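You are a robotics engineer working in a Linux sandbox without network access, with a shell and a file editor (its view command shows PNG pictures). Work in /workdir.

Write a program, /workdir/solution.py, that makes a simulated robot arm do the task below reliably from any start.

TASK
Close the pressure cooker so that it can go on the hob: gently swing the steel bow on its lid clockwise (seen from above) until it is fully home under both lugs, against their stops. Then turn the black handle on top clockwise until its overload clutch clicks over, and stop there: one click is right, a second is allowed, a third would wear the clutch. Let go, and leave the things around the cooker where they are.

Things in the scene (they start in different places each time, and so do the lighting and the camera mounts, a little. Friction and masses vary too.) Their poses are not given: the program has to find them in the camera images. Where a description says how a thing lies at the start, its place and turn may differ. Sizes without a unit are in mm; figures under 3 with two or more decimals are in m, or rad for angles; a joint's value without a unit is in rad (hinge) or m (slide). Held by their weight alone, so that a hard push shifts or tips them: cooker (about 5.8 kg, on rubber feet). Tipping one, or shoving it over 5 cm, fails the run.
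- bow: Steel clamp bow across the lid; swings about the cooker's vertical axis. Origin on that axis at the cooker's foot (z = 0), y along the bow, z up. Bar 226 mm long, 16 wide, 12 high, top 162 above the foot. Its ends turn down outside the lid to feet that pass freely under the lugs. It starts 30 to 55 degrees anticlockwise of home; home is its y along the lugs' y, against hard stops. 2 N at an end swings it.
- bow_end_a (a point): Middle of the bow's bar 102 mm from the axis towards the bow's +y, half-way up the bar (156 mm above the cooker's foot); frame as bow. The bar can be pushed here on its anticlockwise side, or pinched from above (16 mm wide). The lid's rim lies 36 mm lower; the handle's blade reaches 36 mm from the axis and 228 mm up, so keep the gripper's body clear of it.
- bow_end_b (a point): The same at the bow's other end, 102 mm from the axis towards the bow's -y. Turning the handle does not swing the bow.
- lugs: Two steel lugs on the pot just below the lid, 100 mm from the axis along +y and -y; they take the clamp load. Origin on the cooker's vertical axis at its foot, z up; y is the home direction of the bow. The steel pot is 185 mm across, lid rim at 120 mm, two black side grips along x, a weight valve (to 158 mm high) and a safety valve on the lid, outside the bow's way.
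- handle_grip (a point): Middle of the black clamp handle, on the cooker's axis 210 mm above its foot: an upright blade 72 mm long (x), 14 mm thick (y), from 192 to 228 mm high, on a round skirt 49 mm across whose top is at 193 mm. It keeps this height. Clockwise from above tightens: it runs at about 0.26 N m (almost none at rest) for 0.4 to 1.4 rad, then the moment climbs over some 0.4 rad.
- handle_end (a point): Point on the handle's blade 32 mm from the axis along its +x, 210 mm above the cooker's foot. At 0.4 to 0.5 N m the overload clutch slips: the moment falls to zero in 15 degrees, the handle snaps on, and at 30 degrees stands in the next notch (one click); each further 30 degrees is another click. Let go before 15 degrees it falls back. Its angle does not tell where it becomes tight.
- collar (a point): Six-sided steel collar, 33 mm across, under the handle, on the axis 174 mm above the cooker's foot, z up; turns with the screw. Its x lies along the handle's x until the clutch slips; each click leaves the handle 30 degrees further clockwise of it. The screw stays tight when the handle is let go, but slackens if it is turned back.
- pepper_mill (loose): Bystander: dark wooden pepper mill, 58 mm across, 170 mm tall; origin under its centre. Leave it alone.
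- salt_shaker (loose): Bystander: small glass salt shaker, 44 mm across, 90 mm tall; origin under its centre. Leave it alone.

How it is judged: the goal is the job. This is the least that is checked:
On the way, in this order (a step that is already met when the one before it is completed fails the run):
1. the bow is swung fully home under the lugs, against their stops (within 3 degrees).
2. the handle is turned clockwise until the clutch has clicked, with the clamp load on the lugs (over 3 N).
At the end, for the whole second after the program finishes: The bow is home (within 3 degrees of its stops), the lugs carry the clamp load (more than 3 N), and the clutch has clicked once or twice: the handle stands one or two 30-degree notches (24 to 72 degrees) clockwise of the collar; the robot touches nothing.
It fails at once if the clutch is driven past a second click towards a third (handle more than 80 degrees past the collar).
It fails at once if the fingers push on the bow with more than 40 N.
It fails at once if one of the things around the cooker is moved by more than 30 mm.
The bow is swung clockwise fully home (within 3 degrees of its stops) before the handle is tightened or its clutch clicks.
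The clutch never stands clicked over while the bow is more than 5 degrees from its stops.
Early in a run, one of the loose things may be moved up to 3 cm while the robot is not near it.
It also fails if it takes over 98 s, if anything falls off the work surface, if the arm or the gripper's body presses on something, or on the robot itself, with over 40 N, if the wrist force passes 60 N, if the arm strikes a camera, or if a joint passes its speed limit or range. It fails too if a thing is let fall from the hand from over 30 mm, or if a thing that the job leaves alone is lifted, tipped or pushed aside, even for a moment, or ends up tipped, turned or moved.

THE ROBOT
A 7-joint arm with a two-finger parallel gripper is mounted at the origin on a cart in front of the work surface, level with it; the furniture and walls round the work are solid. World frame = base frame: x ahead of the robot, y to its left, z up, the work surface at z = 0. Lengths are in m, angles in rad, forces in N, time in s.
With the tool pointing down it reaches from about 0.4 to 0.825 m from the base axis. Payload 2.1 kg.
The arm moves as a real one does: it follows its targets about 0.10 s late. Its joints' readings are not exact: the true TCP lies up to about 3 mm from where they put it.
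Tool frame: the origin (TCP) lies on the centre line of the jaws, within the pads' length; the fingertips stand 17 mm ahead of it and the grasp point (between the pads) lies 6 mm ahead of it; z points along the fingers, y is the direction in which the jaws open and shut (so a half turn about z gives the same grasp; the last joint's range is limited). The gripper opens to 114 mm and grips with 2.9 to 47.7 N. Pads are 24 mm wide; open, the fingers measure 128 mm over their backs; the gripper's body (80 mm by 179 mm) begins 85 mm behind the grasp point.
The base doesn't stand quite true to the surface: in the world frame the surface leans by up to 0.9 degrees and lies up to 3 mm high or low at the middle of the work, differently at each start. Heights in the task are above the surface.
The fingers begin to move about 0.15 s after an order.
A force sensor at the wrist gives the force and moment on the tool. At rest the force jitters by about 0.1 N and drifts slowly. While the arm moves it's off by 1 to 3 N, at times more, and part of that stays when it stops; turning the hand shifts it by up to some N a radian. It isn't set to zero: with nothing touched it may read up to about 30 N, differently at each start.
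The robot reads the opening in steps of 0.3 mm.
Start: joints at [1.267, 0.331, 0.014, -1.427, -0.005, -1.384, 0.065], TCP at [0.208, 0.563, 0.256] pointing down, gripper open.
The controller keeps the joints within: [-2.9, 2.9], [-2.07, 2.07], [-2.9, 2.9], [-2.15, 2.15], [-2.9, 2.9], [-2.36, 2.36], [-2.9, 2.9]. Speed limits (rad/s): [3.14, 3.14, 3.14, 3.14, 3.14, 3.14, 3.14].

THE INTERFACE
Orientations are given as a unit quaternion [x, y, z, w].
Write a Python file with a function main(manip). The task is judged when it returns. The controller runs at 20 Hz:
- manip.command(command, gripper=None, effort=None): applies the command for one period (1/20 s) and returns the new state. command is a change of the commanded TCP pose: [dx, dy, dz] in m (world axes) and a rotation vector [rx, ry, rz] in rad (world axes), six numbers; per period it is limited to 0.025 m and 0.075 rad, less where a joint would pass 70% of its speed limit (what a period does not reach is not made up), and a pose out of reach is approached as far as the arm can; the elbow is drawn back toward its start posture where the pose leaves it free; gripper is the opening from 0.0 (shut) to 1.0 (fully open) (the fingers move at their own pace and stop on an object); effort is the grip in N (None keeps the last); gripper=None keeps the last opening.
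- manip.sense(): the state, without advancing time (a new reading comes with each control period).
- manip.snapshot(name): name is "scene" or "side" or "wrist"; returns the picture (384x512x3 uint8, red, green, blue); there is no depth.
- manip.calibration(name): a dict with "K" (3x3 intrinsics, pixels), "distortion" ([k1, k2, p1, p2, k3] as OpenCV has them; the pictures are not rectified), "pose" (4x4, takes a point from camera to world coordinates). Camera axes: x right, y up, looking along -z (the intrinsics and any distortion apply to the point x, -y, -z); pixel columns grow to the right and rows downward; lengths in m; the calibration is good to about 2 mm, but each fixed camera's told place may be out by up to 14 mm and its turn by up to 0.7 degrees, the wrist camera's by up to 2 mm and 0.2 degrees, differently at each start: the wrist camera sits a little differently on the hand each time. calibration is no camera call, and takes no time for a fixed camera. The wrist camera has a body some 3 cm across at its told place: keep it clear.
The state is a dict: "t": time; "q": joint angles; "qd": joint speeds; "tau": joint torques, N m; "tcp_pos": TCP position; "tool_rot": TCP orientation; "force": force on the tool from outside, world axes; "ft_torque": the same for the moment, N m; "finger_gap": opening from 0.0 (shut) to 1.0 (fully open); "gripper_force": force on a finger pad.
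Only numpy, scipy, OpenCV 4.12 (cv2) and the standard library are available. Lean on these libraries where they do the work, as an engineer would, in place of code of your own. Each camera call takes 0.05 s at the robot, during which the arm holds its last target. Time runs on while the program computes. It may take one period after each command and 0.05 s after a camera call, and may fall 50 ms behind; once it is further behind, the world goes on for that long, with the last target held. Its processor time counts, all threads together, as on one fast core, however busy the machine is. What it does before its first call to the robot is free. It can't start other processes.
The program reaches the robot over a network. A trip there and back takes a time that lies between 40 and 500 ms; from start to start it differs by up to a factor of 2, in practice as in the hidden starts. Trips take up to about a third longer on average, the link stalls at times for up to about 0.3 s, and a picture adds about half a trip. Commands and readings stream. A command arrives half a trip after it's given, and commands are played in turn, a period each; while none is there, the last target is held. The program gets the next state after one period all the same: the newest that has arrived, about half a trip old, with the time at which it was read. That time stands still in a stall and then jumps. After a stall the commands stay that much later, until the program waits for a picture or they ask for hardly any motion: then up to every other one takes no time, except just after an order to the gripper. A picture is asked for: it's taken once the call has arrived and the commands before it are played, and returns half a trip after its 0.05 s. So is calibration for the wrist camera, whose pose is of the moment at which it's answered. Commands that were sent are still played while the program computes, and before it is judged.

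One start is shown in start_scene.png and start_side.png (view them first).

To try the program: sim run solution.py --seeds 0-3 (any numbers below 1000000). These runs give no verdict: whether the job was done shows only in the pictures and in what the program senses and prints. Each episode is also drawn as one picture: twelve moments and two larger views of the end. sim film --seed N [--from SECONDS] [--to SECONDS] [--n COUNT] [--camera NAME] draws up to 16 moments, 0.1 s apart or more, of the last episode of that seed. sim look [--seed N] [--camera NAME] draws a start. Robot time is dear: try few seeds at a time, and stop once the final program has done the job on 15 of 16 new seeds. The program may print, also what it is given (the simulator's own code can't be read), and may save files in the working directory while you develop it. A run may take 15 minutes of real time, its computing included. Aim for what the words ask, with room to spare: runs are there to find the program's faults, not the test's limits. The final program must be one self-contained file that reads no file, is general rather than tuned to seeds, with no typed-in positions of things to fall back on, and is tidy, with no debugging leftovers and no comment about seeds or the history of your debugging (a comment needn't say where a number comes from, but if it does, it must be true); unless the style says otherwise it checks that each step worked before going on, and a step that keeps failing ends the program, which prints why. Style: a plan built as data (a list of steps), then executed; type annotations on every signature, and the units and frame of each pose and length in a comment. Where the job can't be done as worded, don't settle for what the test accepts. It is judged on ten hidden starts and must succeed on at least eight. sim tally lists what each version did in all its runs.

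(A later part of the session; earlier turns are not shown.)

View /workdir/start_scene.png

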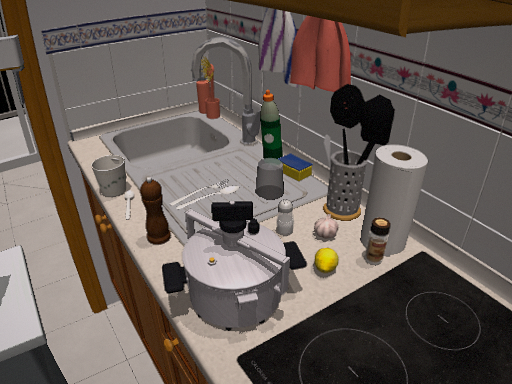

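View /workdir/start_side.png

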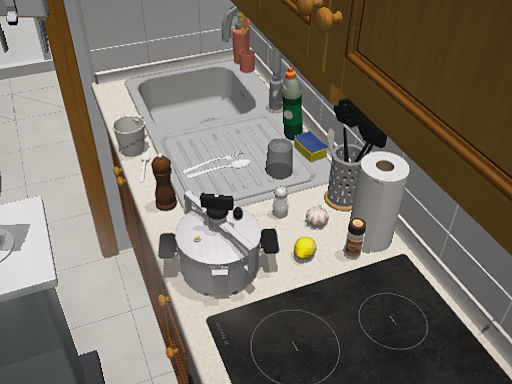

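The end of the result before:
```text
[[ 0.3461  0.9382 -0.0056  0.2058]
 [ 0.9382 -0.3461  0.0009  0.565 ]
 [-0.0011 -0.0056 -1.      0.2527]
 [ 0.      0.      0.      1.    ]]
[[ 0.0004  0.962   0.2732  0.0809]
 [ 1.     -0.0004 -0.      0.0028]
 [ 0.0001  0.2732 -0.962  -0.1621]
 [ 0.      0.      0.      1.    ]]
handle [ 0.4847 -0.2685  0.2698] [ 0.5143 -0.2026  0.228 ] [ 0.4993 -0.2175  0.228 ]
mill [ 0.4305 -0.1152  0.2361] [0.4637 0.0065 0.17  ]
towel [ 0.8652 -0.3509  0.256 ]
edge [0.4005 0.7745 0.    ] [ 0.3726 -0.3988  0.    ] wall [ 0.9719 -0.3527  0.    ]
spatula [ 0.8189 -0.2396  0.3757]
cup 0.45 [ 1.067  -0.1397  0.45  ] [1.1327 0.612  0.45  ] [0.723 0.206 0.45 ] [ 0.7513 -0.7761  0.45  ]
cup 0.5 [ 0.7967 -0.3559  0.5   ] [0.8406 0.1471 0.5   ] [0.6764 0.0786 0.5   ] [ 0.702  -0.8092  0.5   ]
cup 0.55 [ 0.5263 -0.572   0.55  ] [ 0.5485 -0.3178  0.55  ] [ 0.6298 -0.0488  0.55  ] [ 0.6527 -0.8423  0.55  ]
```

```bash
cd /workdir; cat > dev/base.py <<'E'
import numpy as np, cv2, pickle, time
from scipy.spatial.transform import Rotation as R
np.set_printoptions(precision=4,suppress=True,linewidth=160)
def project(c,P):
    q=(P-c['pose'][:3,3])@c['pose'][:3,:3]*[1,-1,-1]
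    u=q[...,:2]/q[...,2:]; r2=(u*u).sum(-1,keepdims=True)
    u=u*(1+c['distortion'][0]*np.minimum(r2,1.5))
    return u*[c['K'][0,0],c['K'][1,1]]+c['K'][:2,2]
def plan(im,c,xs,ys,z):
    X,Y=np.meshgrid(xs,ys); uv=project(c,np.dstack([X,Y,np.full_like(X,z)])).astype(np.float32)
    return cv2.remap(im,uv,None,cv2.INTER_LINEAR,borderMode=cv2.BORDER_REPLICATE)
def coarse(views,dbg=False):
    st=.003; xs=np.arange(.25,.95,st); ys=np.arange(-.6,.6,st)
    k=np.arange(-36,37)*st; KX,KY=np.meshgrid(k,k); KR=np.hypot(KX,KY)
    tot=0;D=[]
    for im,c in views:
        g=im.max(2).astype(np.float32)
        lid=plan(g,c,xs,ys,.12); top=plan(g,c,xs,ys,.198)
        gx=cv2.Sobel(lid,-1,1,0);gy=cv2.Sobel(lid,-1,0,1); m=gx*gx+gy*gy+40**2
        ring=np.exp(-.5*((KR-.095)/.003)**2);ring/=ring.sum();A=np.arctan2(KY,KX)
        e=cv2.filter2D((gx*gx-gy*gy)/m,-1,ring*np.cos(2*A))+cv2.filter2D(2*gx*gy/m,-1,ring*np.sin(2*A))
        disc=(KR<.018)*1.;disc/=disc.sum()
        ann=(KR<.085)*1.;ann/=ann.sum()
        dark=cv2.filter2D((top<60).astype(np.float32),-1,disc); light=cv2.filter2D((lid>70).astype(np.float32),-1,ann)
        s=cv2.dilate(np.maximum(e,0),np.ones((5,5)))*dark*light**2
        s=cv2.GaussianBlur(cv2.dilate(s,np.ones((7,7))),(0,0),3)
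        tot=tot+s;D.append(np.hstack([lid/255,e*2,dark*light**2,s*3]))
    i,j=np.unravel_index(tot.argmax(),tot.shape)
    t2=tot.copy();t2[max(i-20,0):i+20,max(j-20,0):j+20]=0
    if dbg: cv2.imwrite('/workdir/dev/d.png',np.clip(np.vstack(D)*255,0,255).astype(np.uint8))
    return np.array([xs[j],ys[i]]),tot.max(),t2.max()
def down(yaw): return R.from_euler('z',yaw)*R.from_euler('x',np.pi)
class Arm:
    def __init__(s,m):
        s.m=m;s.s=m.sense();s.p=s.s['tcp_pos'].copy();s.r=R.from_quat(s.s['tool_rot']);s.log=[];s.tag=''
        x=s.r.apply([1,0,0]);s.yaw=np.arctan2(x[1],x[0])
    def step(s,p=None,yaw=None,g=None,e=None):
        p=s.p if p is None else p; yaw=s.yaw if yaw is None else yaw
        r=down(yaw)
        s.s=s.m.command(np.r_[p-s.p,(r*s.r.inv()).as_rotvec()],g,e); s.p=np.array(p);s.r=r;s.yaw=yaw
        s.log.append(dict(s.s,cp=s.p,cy=yaw,tag=s.tag))
    def wait(s,T,g=None,e=None):
        for _ in range(int(T*20)): s.step(g=g,e=e);g=e=None
    def move(s,p,yaw,v=.25,w=.9):
        p0,y0=s.p,s.yaw;p=np.array(p)
        n=int(max(np.linalg.norm(p-p0)/v,abs(yaw-y0)/w,.3)*1.5*20)
        for u in np.arange(1,n+1)/n:
            u=u*u*(3-2*u); s.step(p0+(p-p0)*u,y0+(yaw-y0)*u)
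    def view(s,n):
        return s.m.snapshot(n),s.m.calibration(n)
E
cat > dev/t.py <<'E'
from base import *
import glob
o=pickle.load(open(glob.glob('/workdir/dev/p0_*.pkl')[0],'rb'))
t=time.time();print(coarse([o['scene'],o['side']],True),time.time()-t)
for s in range(1,5): print(coarse([(cv2.imread(f'/workdir/pics/look_{s}.png')[...,::-1],o['scene'][1])]))
E
python dev/t.py
```

View /workdir/dev/d.png

```text
(array([ 0.502, -0.216]), np.float32(0.59056294), np.float32(0.2399315)) 0.3779916763305664
(array([ 0.484, -0.264]), np.float32(0.28276244), np.float32(0.22040766))
(array([ 0.559, -0.252]), np.float32(0.28208083), np.float32(0.13542452))
(array([ 0.949, -0.12 ]), np.float32(0.17884111), np.float32(0.16719724))
(array([ 0.544, -0.27 ]), np.float32(0.27917248), np.float32(0.111630924))
```

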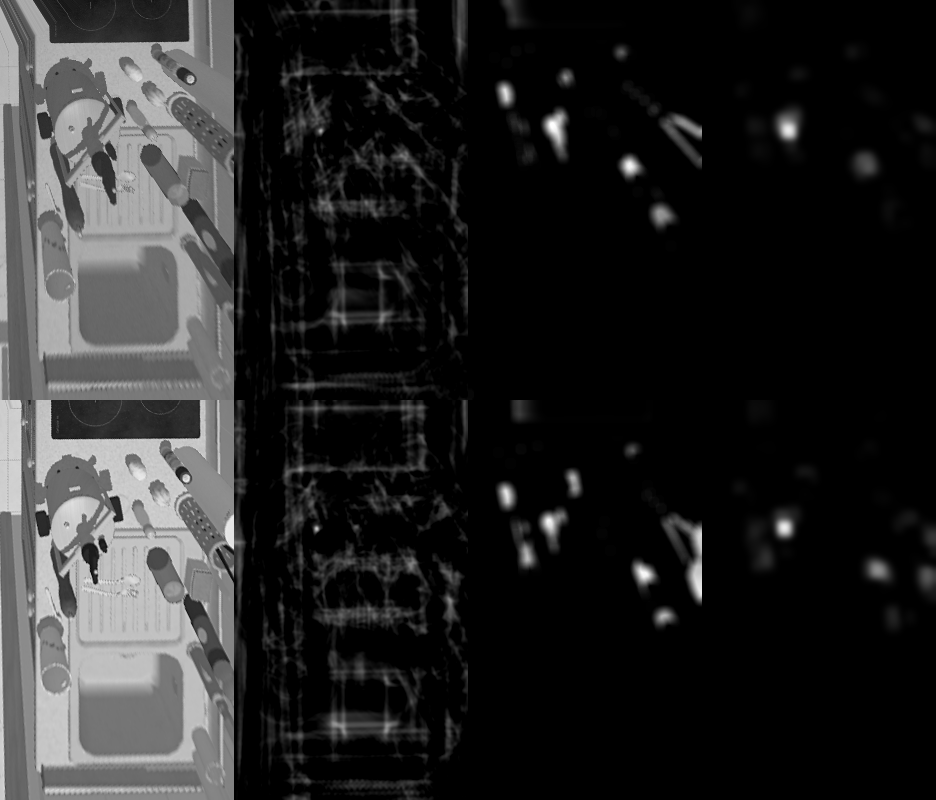

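```bash
cd /workdir; sed -i 's/np.arange(.25,.95,st)/np.arange(.3,.72,st)/' dev/base.py; cat > dev/p1.py <<'E'
import sys; sys.path.insert(0,'/workdir/dev')
from base import *
def main(m):
    a=Arm(m); out={}
    fx=[a.view('scene'),a.view('side')]; c,s1,s2=coarse(fx); print(c,s1,s2)
    a.move([.44,.3,.33],.6); 
    a.move([c[0]-.04,c[1],.31],0); a.wait(1.)
    w=[a.view('wrist')]; print(a.s['tcp_pos']-a.p,a.s['q'],a.s['t'])
    a.move([c[0],c[1]+.04,.31],-1.57); a.wait(1.)
    w.append(a.view('wrist')); print(a.s['tcp_pos']-a.p,a.s['q'],a.s['t'])
    pickle.dump(dict(fx=fx,w=w,c=c,log=a.log),open('/workdir/dev/p1_%d.pkl'%(time.time()*100),'wb'))
E
sim run dev/p1.py --seeds 0-3; cat > dev/t.py <<'E'
from base import *
import glob
D=[pickle.load(open(f,'rb')) for f in sorted(glob.glob('/workdir/dev/p1_*.pkl'))]
cv2.imwrite('/workdir/dev/d.png',np.hstack([np.vstack([w[0] for w in d['w']]) for d in D])[...,::-1])
print([d['c'] for d in D])
E
python dev/t.py
```

View /workdir/dev/d.png

```text
seed 0: ran (12.77 s, 0.13 s of it while the program computed)
  peaks (forces smoothed over 0.04 s; joint_speed as a share of its limit): {'wrist_N': 0.72, 'joint_speed': 0.31}
  printed:
    [ 0.501 -0.216] 0.5896724 0.06715183
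    [ 0.0029 -0.0024  0.003 ] [-0.1099  0.1806 -0.2974 -1.5058  0.0483 -1.4595 -0.4067] 6.9083
    [ 0.0037 -0.0027  0.0034] [-0.1423  0.2073 -0.1539 -1.4638  0.0287 -1.4763  1.2758] 10.975
seed 1: ran (13.81 s, 0.14 s of it while the program computed)
  peaks (forces smoothed over 0.04 s; joint_speed as a share of its limit): {'wrist_N': 0.74, 'joint_speed': 0.31}
  printed:
    [ 0.513 -0.258] 0.5821308 0.050653577
    [ 0.0038 -0.0028  0.0031] [-0.2008  0.2453 -0.2855 -1.4306  0.0643 -1.4713 -0.4827] 7.2917
    [ 0.0046 -0.0032  0.003 ] [-0.2091  0.2687 -0.1638 -1.3911  0.0399 -1.4894  1.2018] 11.5417
seed 2: ran (13.28 s, 0.12 s of it while the program computed)
  peaks (forces smoothed over 0.04 s; joint_speed as a share of its limit): {'wrist_N': 3.56, 'joint_speed': 0.31}
  printed:
    [ 0.564 -0.258] 0.48008782 0.09252447
    [ 0.0021 -0.0003  0.0047] [-0.2231  0.3266 -0.2336 -1.3206  0.0758 -1.4977 -0.4488] 7.125
    [ 0.0026 -0.0006  0.0047] [-0.2034  0.3575 -0.1443 -1.2706  0.0452 -1.5155  1.2306] 11.3417
seed 3: ran (12.66 s, 0.08 s of it while the program computed)
  peaks (forces smoothed over 0.04 s; joint_speed as a share of its limit): {'wrist_N': 0.6, 'joint_speed': 0.31}
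  printed:
    [ 0.537 -0.228] 0.49231935 0.12823138
    [ 0.0007 -0.0017  0.0028] [-0.1582  0.2521 -0.2598 -1.4201  0.0637 -1.4762 -0.4147] 6.8
    [ 0.0013 -0.0019  0.003 ] [-0.1582  0.2805 -0.1507 -1.3749  0.0403 -1.4892  1.2652] 10.8417
seed 0 drawn, picture: /workdir/pics/film_5_0.png
seed 1 drawn, picture: /workdir/pics/film_5_1.png
seed 2 drawn, picture: /workdir/pics/film_5_2.png
seed 3 drawn, picture: /workdir/pics/film_5_3.png
4 run
[array([ 0.501, -0.216]), array([ 0.513, -0.258]), array([ 0.537, -0.228]), array([ 0.564, -0.258])]
```

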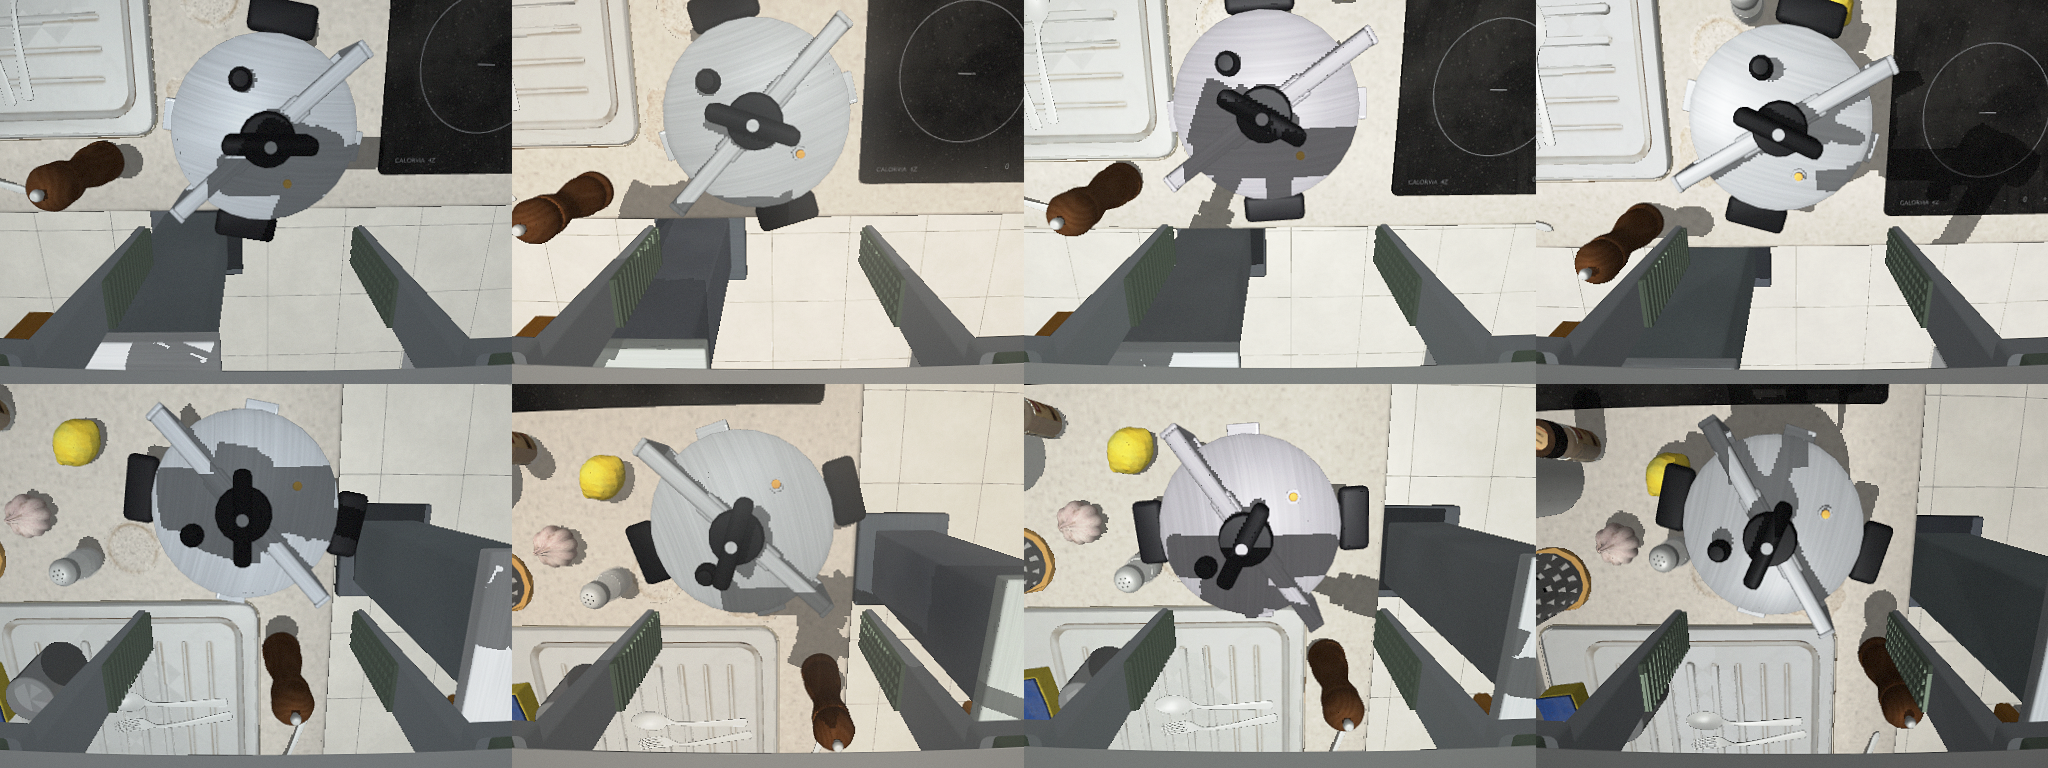

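```bash
cd /workdir; cat > dev/t.py <<'E'
from base import *
import glob
D=[pickle.load(open(f,'rb')) for f in sorted(glob.glob('/workdir/dev/p1_*.pkl'))]
for d in D[2:]:
  L=d['log']
  for l in L[::3]: print(round(l['t'],2),l['force'],l['ft_torque'],l['tcp_pos'],l['cp'],round(l['cy'],2))
  print()
k=np.arange(-.16,.16,.0005)
d=D[1]
cv2.imwrite('/workdir/dev/d.png',np.vstack([np.hstack([plan(*w,d['c'][0]+k,d['c'][1]-k,z) for z in(.12,.162,.228)]) for w in d['w']])[...,::-1])
E
python dev/t.py
```

View /workdir/dev/d.png

View /workdir/pics/film_5_2.png

```text
0.53 [ 3.9332 -0.4891  0.4731] [-0.018  -0.0718 -0.0298] [0.2084 0.5643 0.253 ] [0.2082 0.564  0.253 ] 1.22
0.7 [ 3.7897 -0.3517  0.4726] [-0.0015 -0.0491 -0.0228] [0.2082 0.5644 0.253 ] [0.2135 0.5579 0.2547] 1.2
0.85 [ 3.6877  1.5848 -0.3619] [ 0.0122 -0.0387 -0.0287] [0.2095 0.5635 0.2546] [0.2243 0.5456 0.2583] 1.17
1.0 [ 3.3676  0.7592 -0.3239] [ 0.0076 -0.0337 -0.0176] [0.2156 0.5548 0.2586] [0.2397 0.5281 0.2634] 1.13
1.15 [ 3.2137  0.4518 -0.2421] [-0.0063 -0.0486 -0.022 ] [0.2301 0.5384 0.2632] [0.2587 0.5065 0.2697] 1.08
1.29 [ 3.8501 -0.1576  0.0276] [-0.0041 -0.0577 -0.024 ] [0.2469 0.5193 0.2686] [0.2804 0.4818 0.2769] 1.02
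1.43 [5.0769 0.5263 1.5876] [ 0.0027 -0.0633 -0.017 ] [0.2662 0.4978 0.2748] [0.3038 0.4551 0.2847] 0.96
1.58 [ 2.5201 -1.3619  1.4427] [-0.0093 -0.0597 -0.0243] [0.2884 0.4726 0.2818] [0.328  0.4276 0.2928] 0.9
1.74 [ 5.9311 -2.653   1.8379] [-0.0218 -0.0572 -0.0213] [0.3127 0.4445 0.2901] [0.352  0.4002 0.3008] 0.83
1.88 [ 3.7831 -2.0909 -2.2454] [-0.0194 -0.0586 -0.0229] [0.335  0.4185 0.2974] [0.375  0.3741 0.3084] 0.77
2.05 [ 2.1429 -0.3296  0.0803] [-0.0271 -0.0738 -0.0272] [0.3601 0.3872 0.304 ] [0.3959 0.3503 0.3153] 0.72
2.19 [ 3.8497 -0.1834 -1.2134] [-0.0214 -0.0781 -0.0084] [0.381  0.3631 0.3109] [0.4138 0.3299 0.3213] 0.67
2.34 [ 5.1443 -0.1345 -0.4642] [-0.0336 -0.0773 -0.0202] [0.4012 0.3406 0.3185] [0.4277 0.314  0.3259] 0.63
2.5 [ 4.0487 -2.1933  0.2079] [-0.0394 -0.0809 -0.0179] [0.4192 0.3211 0.3267] [0.4368 0.3037 0.3289] 0.61
2.65 [ 5.4401 -0.4055 -1.3348] [-0.0407 -0.0757 -0.0205] [0.4317 0.3076 0.3306] [0.44 0.3  0.33] 0.6
2.79 [ 4.8094 -2.1154  0.4363] [-0.0619 -0.0892 -0.0179] [0.439  0.2993 0.3324] [0.4404 0.2965 0.3299] 0.6
2.94 [ 4.2835 -1.1468 -0.053 ] [-0.0169 -0.0751 -0.0178] [0.441  0.2975 0.3326] [0.4415 0.2865 0.3295] 0.58
3.08 [ 3.1024 -0.7513 -0.3523] [-0.007  -0.0726 -0.0166] [0.4416 0.2948 0.3326] [0.4432 0.2708 0.3289] 0.57
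3.25 [ 4.7292 -1.6695 -0.4658] [-0.0198 -0.0792 -0.0246] [0.4425 0.2815 0.3319] [0.4454 0.2498 0.3281] 0.54
3.38 [ 3.2388 -1.7482 -0.0331] [-0.0013 -0.0619 -0.0228] [0.4438 0.266  0.3314] [0.4482 0.2245 0.3271] 0.51
3.54 [3.2724 0.4887 0.1981] [-0.0123 -0.0708 -0.0173] [0.4467 0.2412 0.3306] [0.4513 0.1953 0.326 ] 0.48
3.7 [ 5.3463 -0.6553  0.2917] [-0.0254 -0.0752 -0.0171] [0.4499 0.2124 0.3296] [0.4548 0.1631 0.3248] 0.44
3.85 [ 3.7558 -1.7995  0.1166] [-0.0135 -0.0566 -0.0149] [0.4533 0.1819 0.3284] [0.4585 0.1285 0.3235] 0.41
3.99 [ 5.1143 -1.9887  1.1305] [-0.028  -0.0731 -0.0253] [0.4566 0.1507 0.3272] [0.4624 0.0922 0.3221] 0.36
4.14 [ 5.5256 -1.7648 -1.5541] [-0.0229 -0.0685 -0.0254] [0.4604 0.1155 0.3259] [0.4665 0.0548 0.3207] 0.32
4.29 [ 6.3239 -1.3608  1.17  ] [-0.0325 -0.0734 -0.0077] [0.4644 0.0786 0.3246] [0.4705 0.0172 0.3193] 0.28
4.41 [ 5.271  -0.7585 -0.0441] [-0.0338 -0.0683 -0.0234] [0.4673 0.0493 0.324 ] [ 0.4746 -0.0202  0.3179] 0.24
4.57 [ 4.2284 -0.5588  1.0027] [-0.0396 -0.0666 -0.0075] [0.4699 0.0092 0.322 ] [ 0.4785 -0.0565  0.3165] 0.19
4.75 [ 4.9026 -1.2184 -0.0333] [-0.0474 -0.0752 -0.0116] [ 0.4739 -0.036   0.3195] [ 0.4822 -0.0911  0.3152] 0.16
4.89 [ 4.2599  0.7237 -0.4642] [-0.0438 -0.0703 -0.0056] [ 0.4774 -0.0696  0.3182] [ 0.4857 -0.1233  0.314 ] 0.12
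5.05 [ 4.629  -2.7271 -0.6513] [-0.0453 -0.0795 -0.0086] [ 0.4811 -0.1052  0.3169] [ 0.4888 -0.1525  0.3129] 0.09
5.18 [ 3.6716 -2.9609  0.6137] [-0.0571 -0.069  -0.0076] [ 0.4842 -0.1331  0.3158] [ 0.4916 -0.1778  0.3119] 0.06
5.34 [ 4.0635 -1.8826  0.7485] [-0.0455 -0.076  -0.0131] [ 0.4872 -0.1636  0.3148] [ 0.4938 -0.1988  0.3111] 0.03
5.5 [ 3.8117 -2.9179 -0.3431] [-0.1093 -0.0502 -0.0127] [ 0.4887 -0.1911  0.314 ] [ 0.4955 -0.2145  0.3105] 0.02
5.63 [ 4.3816 -2.1027  0.5329] [-0.0668 -0.0651 -0.0066] [ 0.4906 -0.2081  0.3134] [ 0.4966 -0.2245  0.3101] 0.0
5.79 [ 4.1972 -2.1294 -0.4188] [-0.0594 -0.0811 -0.0058] [ 0.4938 -0.2219  0.3131] [ 0.497 -0.228  0.31 ] 0.0
5.92 [ 3.3204 -1.2449 -0.1227] [-0.0564 -0.075  -0.0062] [ 0.4961 -0.2279  0.3127] [ 0.497 -0.228  0.31 ] 0.0
6.09 [ 4.0073 -1.7517  0.1873] [-0.0398 -0.0595 -0.0114] [ 0.4975 -0.2298  0.3121] [ 0.497 -0.228  0.31 ] 0.0
6.25 [ 3.8159 -1.7849  0.6119] [-0.0513 -0.0804 -0.0115] [ 0.4991 -0.229   0.312 ] [ 0.497 -0.228  0.31 ] 0.0
6.38 [ 4.3261 -1.6538  0.0944] [-0.0409 -0.074  -0.006 ] [ 0.4997 -0.2285  0.3132] [ 0.497 -0.228  0.31 ] 0.0
6.53 [ 3.8048 -1.8206  0.5244] [-0.0465 -0.0732 -0.0092] [ 0.4985 -0.2292  0.3131] [ 0.497 -0.228  0.31 ] 0.0
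6.68 [ 4.0554 -1.4957  0.5431] [-0.0478 -0.0744 -0.0088] [ 0.4979 -0.2296  0.3129] [ 0.497 -0.228  0.31 ] 0.0
7.28 [ 4.0646 -1.7874  0.3863] [-0.0522 -0.0781 -0.0056] [ 0.4976 -0.2298  0.3127] [ 0.497 -0.228  0.31 ] -0.0
7.44 [ 4.0615 -1.9153  0.381 ] [-0.0522 -0.0718 -0.0078] [ 0.4976 -0.2298  0.3127] [ 0.4977 -0.2273  0.31  ] -0.03
7.58 [ 4.3478 -2.2999  0.18  ] [-0.0513 -0.0764 -0.0043] [ 0.4977 -0.2296  0.3127] [ 0.499 -0.226  0.31 ] -0.08
7.74 [ 4.0087 -2.541   0.3085] [-0.062  -0.0686 -0.0054] [ 0.4985 -0.2288  0.3127] [ 0.5009 -0.2241  0.31  ] -0.15
7.89 [ 3.7979 -2.7729  1.3606] [-0.0571 -0.0675 -0.0062] [ 0.4997 -0.2273  0.3125] [ 0.5033 -0.2217  0.31  ] -0.25
8.03 [ 3.351  -2.2468  1.1546] [-0.0549 -0.0721 -0.0007] [ 0.5006 -0.2259  0.3123] [ 0.506 -0.219  0.31 ] -0.35
8.19 [ 3.4185 -3.2764  0.0042] [-0.057  -0.0514 -0.0077] [ 0.5017 -0.2238  0.3124] [ 0.5091 -0.2159  0.31  ] -0.48
8.33 [ 4.1809 -2.88    0.3219] [-0.0751 -0.0591 -0.0023] [ 0.5041 -0.2214  0.3126] [ 0.5124 -0.2126  0.31  ] -0.61
8.49 [ 4.0092 -3.3791  0.0245] [-0.0647 -0.0565  0.0024] [ 0.5076 -0.2179  0.3127] [ 0.5158 -0.2092  0.31  ] -0.74
8.63 [ 3.3268 -2.5384  0.4456] [-0.0753 -0.0611  0.0043] [ 0.5112 -0.214   0.3126] [ 0.5193 -0.2057  0.31  ] -0.88
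8.78 [ 2.827  -2.3383  0.095 ] [-0.068  -0.059   0.0119] [ 0.5146 -0.2105  0.3126] [ 0.5227 -0.2023  0.31  ] -1.01
8.9 [ 3.6238 -4.0208 -0.5438] [-0.0751 -0.0578  0.006 ] [ 0.5175 -0.2076  0.3126] [ 0.5259 -0.1991  0.31  ] -1.14
9.09 [ 3.6618 -2.6076  0.3851] [-0.0761 -0.0518  0.0199] [ 0.5218 -0.2033  0.3126] [ 0.5289 -0.1961  0.31  ] -1.25
9.24 [ 2.3271 -2.8758  0.3184] [-0.0797 -0.0497  0.0194] [ 0.525  -0.2001  0.3126] [ 0.5316 -0.1934  0.31  ] -1.36
9.39 [ 1.6272 -3.8082  0.1789] [-0.0729 -0.0408  0.0234] [ 0.528  -0.1972  0.3126] [ 0.5338 -0.1912  0.31  ] -1.45
9.54 [ 2.6028 -3.4051  0.8264] [-0.0742 -0.0463  0.015 ] [ 0.5303 -0.1951  0.3126] [ 0.5355 -0.1895  0.31  ] -1.51
9.69 [ 2.0133 -3.8557  0.9088] [-0.0846 -0.0259  0.0178] [ 0.5319 -0.1939  0.3127] [ 0.5366 -0.1884  0.31  ] -1.55
9.83 [ 1.8859 -3.4269  0.2509] [-0.0804 -0.0323  0.0169] [ 0.5336 -0.192   0.3127] [ 0.537 -0.188  0.31 ] -1.57
9.99 [ 1.9657 -3.0362 -0.6698] [-0.0753 -0.0279  0.0121] [ 0.5354 -0.1898  0.3129] [ 0.537 -0.188  0.31 ] -1.57
10.13 [ 1.7181 -2.832   0.392 ] [-0.0694 -0.0275  0.0159] [ 0.5367 -0.1894  0.3128] [ 0.537 -0.188  0.31 ] -1.57
10.28 [ 2.2398 -3.3353  0.1242] [-0.0828 -0.0329  0.0205] [ 0.5374 -0.1895  0.3124] [ 0.537 -0.188  0.31 ] -1.57
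10.43 [ 1.4135 -3.1968 -0.1481] [-0.0739 -0.0327  0.0179] [ 0.5381 -0.1898  0.312 ] [ 0.537 -0.188  0.31 ] -1.57
10.58 [ 2.071  -2.7591  0.0086] [-0.0674 -0.0312  0.0117] [ 0.5387 -0.1899  0.3121] [ 0.537 -0.188  0.31 ] -1.57
10.74 [ 2.2163 -2.8452 -0.1724] [-0.0755 -0.0343  0.0218] [ 0.5387 -0.19    0.3131] [ 0.537 -0.188  0.31 ] -1.57

0.69 [ -0.1142  -2.8591 -11.6437] [ 0.0993  0.1647 -0.0358] [0.2067 0.563  0.251 ] [0.2071 0.5626 0.2512] 1.22
0.81 [ -0.1682  -2.9512 -11.2163] [ 0.0881  0.1578 -0.0361] [0.2067 0.563  0.251 ] [0.2124 0.5566 0.253 ] 1.2
1.0 [ -0.3702  -2.5516 -10.892 ] [ 0.1072  0.1552 -0.0491] [0.2077 0.5623 0.2526] [0.2232 0.5444 0.2566] 1.17
1.13 [ -0.4401  -3.8638 -10.4149] [ 0.1178  0.1659 -0.0456] [0.214  0.5558 0.2563] [0.2387 0.527  0.2619] 1.13
1.28 [ -0.561   -4.8208 -11.7315] [ 0.1144  0.1635 -0.049 ] [0.227  0.5416 0.2615] [0.2578 0.5054 0.2683] 1.08
1.43 [ -0.0191  -3.5459 -13.4708] [ 0.1135  0.1519 -0.0416] [0.244  0.5227 0.2676] [0.2796 0.4809 0.2757] 1.02
1.6 [ -0.2417  -1.599  -12.1778] [ 0.1235  0.1414 -0.0385] [0.2664 0.4976 0.2752] [0.3031 0.4543 0.2837] 0.96
1.74 [ -1.2292  -4.2971 -11.9147] [ 0.129   0.1481 -0.0488] [0.2876 0.4738 0.2824] [0.3274 0.4269 0.2919] 0.9
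1.9 [-1.6467 -4.1175 -8.9182] [ 0.1326  0.1222 -0.0416] [0.3127 0.4454 0.2909] [0.3516 0.3997 0.3001] 0.83
2.05 [ -0.2822  -4.467  -11.131 ] [ 0.1467  0.1087 -0.0532] [0.3367 0.4176 0.2985] [0.3746 0.3737 0.3079] 0.77
2.18 [  0.1664  -0.3165 -11.9568] [ 0.1434  0.0984 -0.0494] [0.3571 0.3925 0.3039] [0.3956 0.35   0.315 ] 0.72
2.34 [ -0.7806  -3.507  -11.4642] [ 0.1555  0.097  -0.0498] [0.3809 0.3654 0.3119] [0.4136 0.3297 0.3211] 0.67
2.49 [ -1.7766  -3.8174 -11.5383] [ 0.1662  0.0891 -0.0433] [0.402  0.3419 0.3197] [0.4276 0.3139 0.3258] 0.63
2.64 [ -1.261   -4.4988 -12.0291] [ 0.1588  0.0635 -0.0453] [0.4193 0.3233 0.3278] [0.4368 0.3037 0.3289] 0.61
2.78 [ -1.1792  -3.1335 -13.2206] [ 0.1517  0.0643 -0.046 ] [0.4314 0.3104 0.3318] [0.44 0.3  0.33] 0.6
2.94 [ -1.2179  -3.7512 -11.7567] [ 0.1544  0.0645 -0.0401] [0.4399 0.301  0.3341] [0.4405 0.2967 0.3299] 0.6
3.09 [ -1.0814  -3.7472 -11.6643] [ 0.1738  0.0715 -0.0501] [0.4421 0.2989 0.3344] [0.4419 0.2874 0.3295] 0.59
3.23 [ -1.4951  -4.2406 -11.6311] [ 0.2534  0.1152 -0.0493] [0.4422 0.298  0.3344] [0.4441 0.2725 0.329 ] 0.57
3.38 [ -1.7137  -4.1249 -10.3917] [ 0.1802  0.0684 -0.0413] [0.4441 0.2869 0.334 ] [0.4471 0.2527 0.3283] 0.55
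3.55 [ -0.4675  -3.069  -11.394 ] [ 0.1835  0.0724 -0.0391] [0.4464 0.2681 0.3333] [0.4507 0.2286 0.3274] 0.52
3.68 [ -1.9302  -5.7578 -10.3591] [ 0.1763  0.0647 -0.0454] [0.4495 0.2485 0.3328] [0.4549 0.2008 0.3264] 0.49
3.84 [-2.2426 -3.6637 -9.8271] [ 0.1772  0.0582 -0.041 ] [0.4536 0.2215 0.3319] [0.4596 0.1699 0.3253] 0.46
3.97 [ -0.6049  -2.8463 -11.6771] [ 0.193   0.0525 -0.0298] [0.4572 0.1977 0.331 ] [0.4646 0.1365 0.3241] 0.42
4.15 [ -3.2423  -3.4466 -11.0293] [ 0.1913  0.0439 -0.04  ] [0.463  0.1593 0.3296] [0.4699 0.1012 0.3229] 0.39
4.29 [ -0.6722  -3.11   -11.8998] [ 0.1709  0.0234 -0.0402] [0.4679 0.1284 0.3286] [0.4754 0.0646 0.3216] 0.35
4.43 [ -2.1251  -4.095  -11.744 ] [ 0.1757  0.0187 -0.0439] [0.4723 0.0979 0.3274] [0.4811 0.0272 0.3202] 0.31
4.6 [ -1.2465  -4.0758 -10.2543] [ 0.1941  0.0332 -0.0415] [0.4779 0.0565 0.327 ] [ 0.4867 -0.0102  0.3189] 0.27
4.71 [-1.6659 -5.752  -9.658 ] [ 0.1796  0.035  -0.0406] [0.4805 0.0293 0.3249] [ 0.4923 -0.0471  0.3176] 0.23
4.88 [ -0.3924  -5.0805 -10.3375] [ 0.1742  0.0118 -0.0307] [ 0.4864 -0.0142  0.3227] [ 0.4976 -0.0829  0.3163] 0.19
5.04 [ -6.1938  -5.4102 -10.6632] [ 0.0594  0.252  -0.0385] [ 0.4865 -0.0443  0.3228] [ 0.5028 -0.117   0.3151] 0.15
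5.19 [ -1.2912  -4.6076 -13.5067] [ 0.1462  0.0147 -0.0414] [ 0.4965 -0.0634  0.321 ] [ 0.5076 -0.1488  0.3139] 0.12
5.34 [ -2.1715  -3.6933 -12.1723] [ 0.1789 -0.0047 -0.0365] [ 0.5009 -0.0989  0.3197] [ 0.5119 -0.1777  0.3129] 0.09
5.49 [ -3.2476  -3.5308 -11.7587] [ 0.1756 -0.0108 -0.0385] [ 0.5073 -0.1316  0.3185] [ 0.5157 -0.2031  0.312 ] 0.06
5.62 [ -2.5735  -3.6676 -10.8636] [ 0.1762 -0.0142 -0.0334] [ 0.511  -0.1597  0.3177] [ 0.5189 -0.2244  0.3112] 0.04
5.8 [ -1.582   -4.1058 -11.9958] [ 0.1715 -0.034  -0.03  ] [ 0.5153 -0.1926  0.3166] [ 0.5214 -0.241   0.3106] 0.02
5.92 [ -2.7713  -5.8968 -11.2336] [ 0.1721 -0.0318 -0.0314] [ 0.518 -0.211  0.316] [ 0.5231 -0.2523  0.3102] 0.01
6.08 [ -3.6439  -4.3065 -11.0898] [ 0.1685 -0.0263 -0.0322] [ 0.5212 -0.2327  0.3152] [ 0.5239 -0.2576  0.31  ] 0.0
6.25 [ -2.5968  -5.4785 -11.2602] [ 0.1448 -0.0386 -0.0299] [ 0.5236 -0.2489  0.3148] [ 0.524 -0.258  0.31 ] 0.0
6.38 [ -2.6846  -3.9636 -12.1687] [ 0.1715 -0.0416 -0.034 ] [ 0.5251 -0.2559  0.3145] [ 0.524 -0.258  0.31 ] 0.0
6.55 [ -2.24    -4.1516 -11.7918] [ 0.1849 -0.0267 -0.0289] [ 0.526  -0.2584  0.3139] [ 0.524 -0.258  0.31 ] 0.0
6.69 [ -2.4216  -4.1464 -12.2077] [ 0.1806 -0.0389 -0.0291] [ 0.5275 -0.2575  0.3135] [ 0.524 -0.258  0.31 ] 0.0
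6.83 [ -1.7218  -4.0745 -11.0824] [ 0.1862 -0.0328 -0.0279] [ 0.528  -0.2571  0.3148] [ 0.524 -0.258  0.31 ] 0.0
6.99 [ -2.3564  -4.3084 -11.2296] [ 0.1814 -0.0361 -0.0301] [ 0.5266 -0.2579  0.3148] [ 0.524 -0.258  0.31 ] 0.0
7.12 [ -2.1743  -4.1069 -11.3348] [ 0.1801 -0.0422 -0.03  ] [ 0.5261 -0.2583  0.3147] [ 0.524 -0.258  0.31 ] 0.0
7.89 [ -2.597   -4.1954 -11.572 ] [ 0.1785 -0.0376 -0.0344] [ 0.5258 -0.2584  0.3145] [ 0.5244 -0.2576  0.31  ] -0.02
8.06 [ -2.5438  -3.9444 -10.9892] [ 0.168 -0.046 -0.025] [ 0.5258 -0.2583  0.3145] [ 0.5255 -0.2565  0.31  ] -0.06
8.2 [ -2.3426  -4.3714 -11.1974] [ 0.1812 -0.04   -0.0354] [ 0.5264 -0.2577  0.3145] [ 0.5272 -0.2548  0.31  ] -0.12
8.35 [ -2.4901  -3.7853 -11.3454] [ 0.1842 -0.0568 -0.0263] [ 0.5275 -0.2564  0.3143] [ 0.5294 -0.2526  0.31  ] -0.21
8.51 [ -2.7661  -4.6141 -11.7914] [ 0.1651 -0.0651 -0.022 ] [ 0.5281 -0.2554  0.3142] [ 0.5321 -0.2499  0.31  ] -0.32
8.65 [ -2.5972  -4.6097 -11.5759] [ 0.1746 -0.0711 -0.0217] [ 0.5292 -0.2531  0.3143] [ 0.5351 -0.2469  0.31  ] -0.43
8.79 [ -2.7833  -4.5189 -10.3857] [ 0.1676 -0.0926 -0.0071] [ 0.5319 -0.2501  0.3146] [ 0.5383 -0.2437  0.31  ] -0.56
8.95 [ -4.4449  -4.0373 -12.0852] [ 0.1495 -0.1193 -0.0162] [ 0.5353 -0.2465  0.3146] [ 0.5417 -0.2403  0.31  ] -0.69
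9.11 [ -3.9275  -4.3669 -11.5068] [ 0.1334 -0.144  -0.0007] [ 0.5388 -0.2431  0.3147] [ 0.5452 -0.2368  0.31  ] -0.83
9.21 [ -2.5545  -3.6046 -13.3695] [ 0.123  -0.1589 -0.0034] [ 0.541  -0.2408  0.3147] [ 0.5486 -0.2334  0.31  ] -0.96
9.4 [ -3.711   -2.797  -10.6372] [ 0.0989 -0.1735  0.0067] [ 0.5455 -0.2364  0.3146] [ 0.5519 -0.2301  0.31  ] -1.09
9.54 [ -3.267   -3.6905 -12.663 ] [ 0.0704 -0.1832 -0.0038] [ 0.5487 -0.2332  0.3146] [ 0.555 -0.227  0.31 ] -1.22
9.62 [ -4.4542  -3.6288 -12.1602] [ 0.0595 -0.1862  0.0166] [ 0.5503 -0.2316  0.3146] [ 0.5578 -0.2242  0.31  ] -1.32
9.84 [ -3.9895  -2.6879 -11.7043] [ 0.0422 -0.2142  0.0291] [ 0.5547 -0.2272  0.3146] [ 0.5601 -0.2219  0.31  ] -1.42
10.01 [ -5.1859  -1.8658 -10.2187] [ 0.0082 -0.1992  0.0244] [ 0.5567 -0.2254  0.3147] [ 0.562 -0.22   0.31 ] -1.49
10.11 [ -3.8942  -3.148  -11.6699] [ 0.0021 -0.1993  0.0292] [ 0.5585 -0.2236  0.3147] [ 0.5633 -0.2187  0.31  ] -1.54
10.28 [ -4.0541  -2.675  -11.7668] [-0.0083 -0.2035  0.0276] [ 0.5604 -0.2221  0.3148] [ 0.564 -0.218  0.31 ] -1.57
10.43 [ -4.5462  -2.3187 -11.0787] [-0.03   -0.1982  0.0372] [ 0.5619 -0.2205  0.3148] [ 0.564 -0.218  0.31 ] -1.57
10.6 [ -4.2779  -1.944  -11.5178] [-0.0344 -0.1987  0.0443] [ 0.5639 -0.2183  0.3149] [ 0.564 -0.218  0.31 ] -1.57
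10.75 [ -3.7558  -1.6607 -11.6918] [-0.0379 -0.1986  0.0375] [ 0.5651 -0.218   0.3146] [ 0.564 -0.218  0.31 ] -1.57
10.88 [ -4.5394  -2.307  -11.4534] [-0.0389 -0.2002  0.0414] [ 0.5658 -0.2182  0.3141] [ 0.564 -0.218  0.31 ] -1.57
11.05 [ -4.1027  -2.0017 -11.2428] [-0.0347 -0.1977  0.0389] [ 0.5666 -0.2185  0.3135] [ 0.564 -0.218  0.31 ] -1.57
11.2 [ -3.9996  -1.7358 -10.9362] [-0.0391 -0.21    0.0329] [ 0.5671 -0.2187  0.3144] [ 0.564 -0.218  0.31 ] -1.57
11.34 [ -4.3715  -2.0142 -11.5198] [-0.0296 -0.191   0.0385] [ 0.5666 -0.2186  0.3147] [ 0.564 -0.218  0.31 ] -1.57
```

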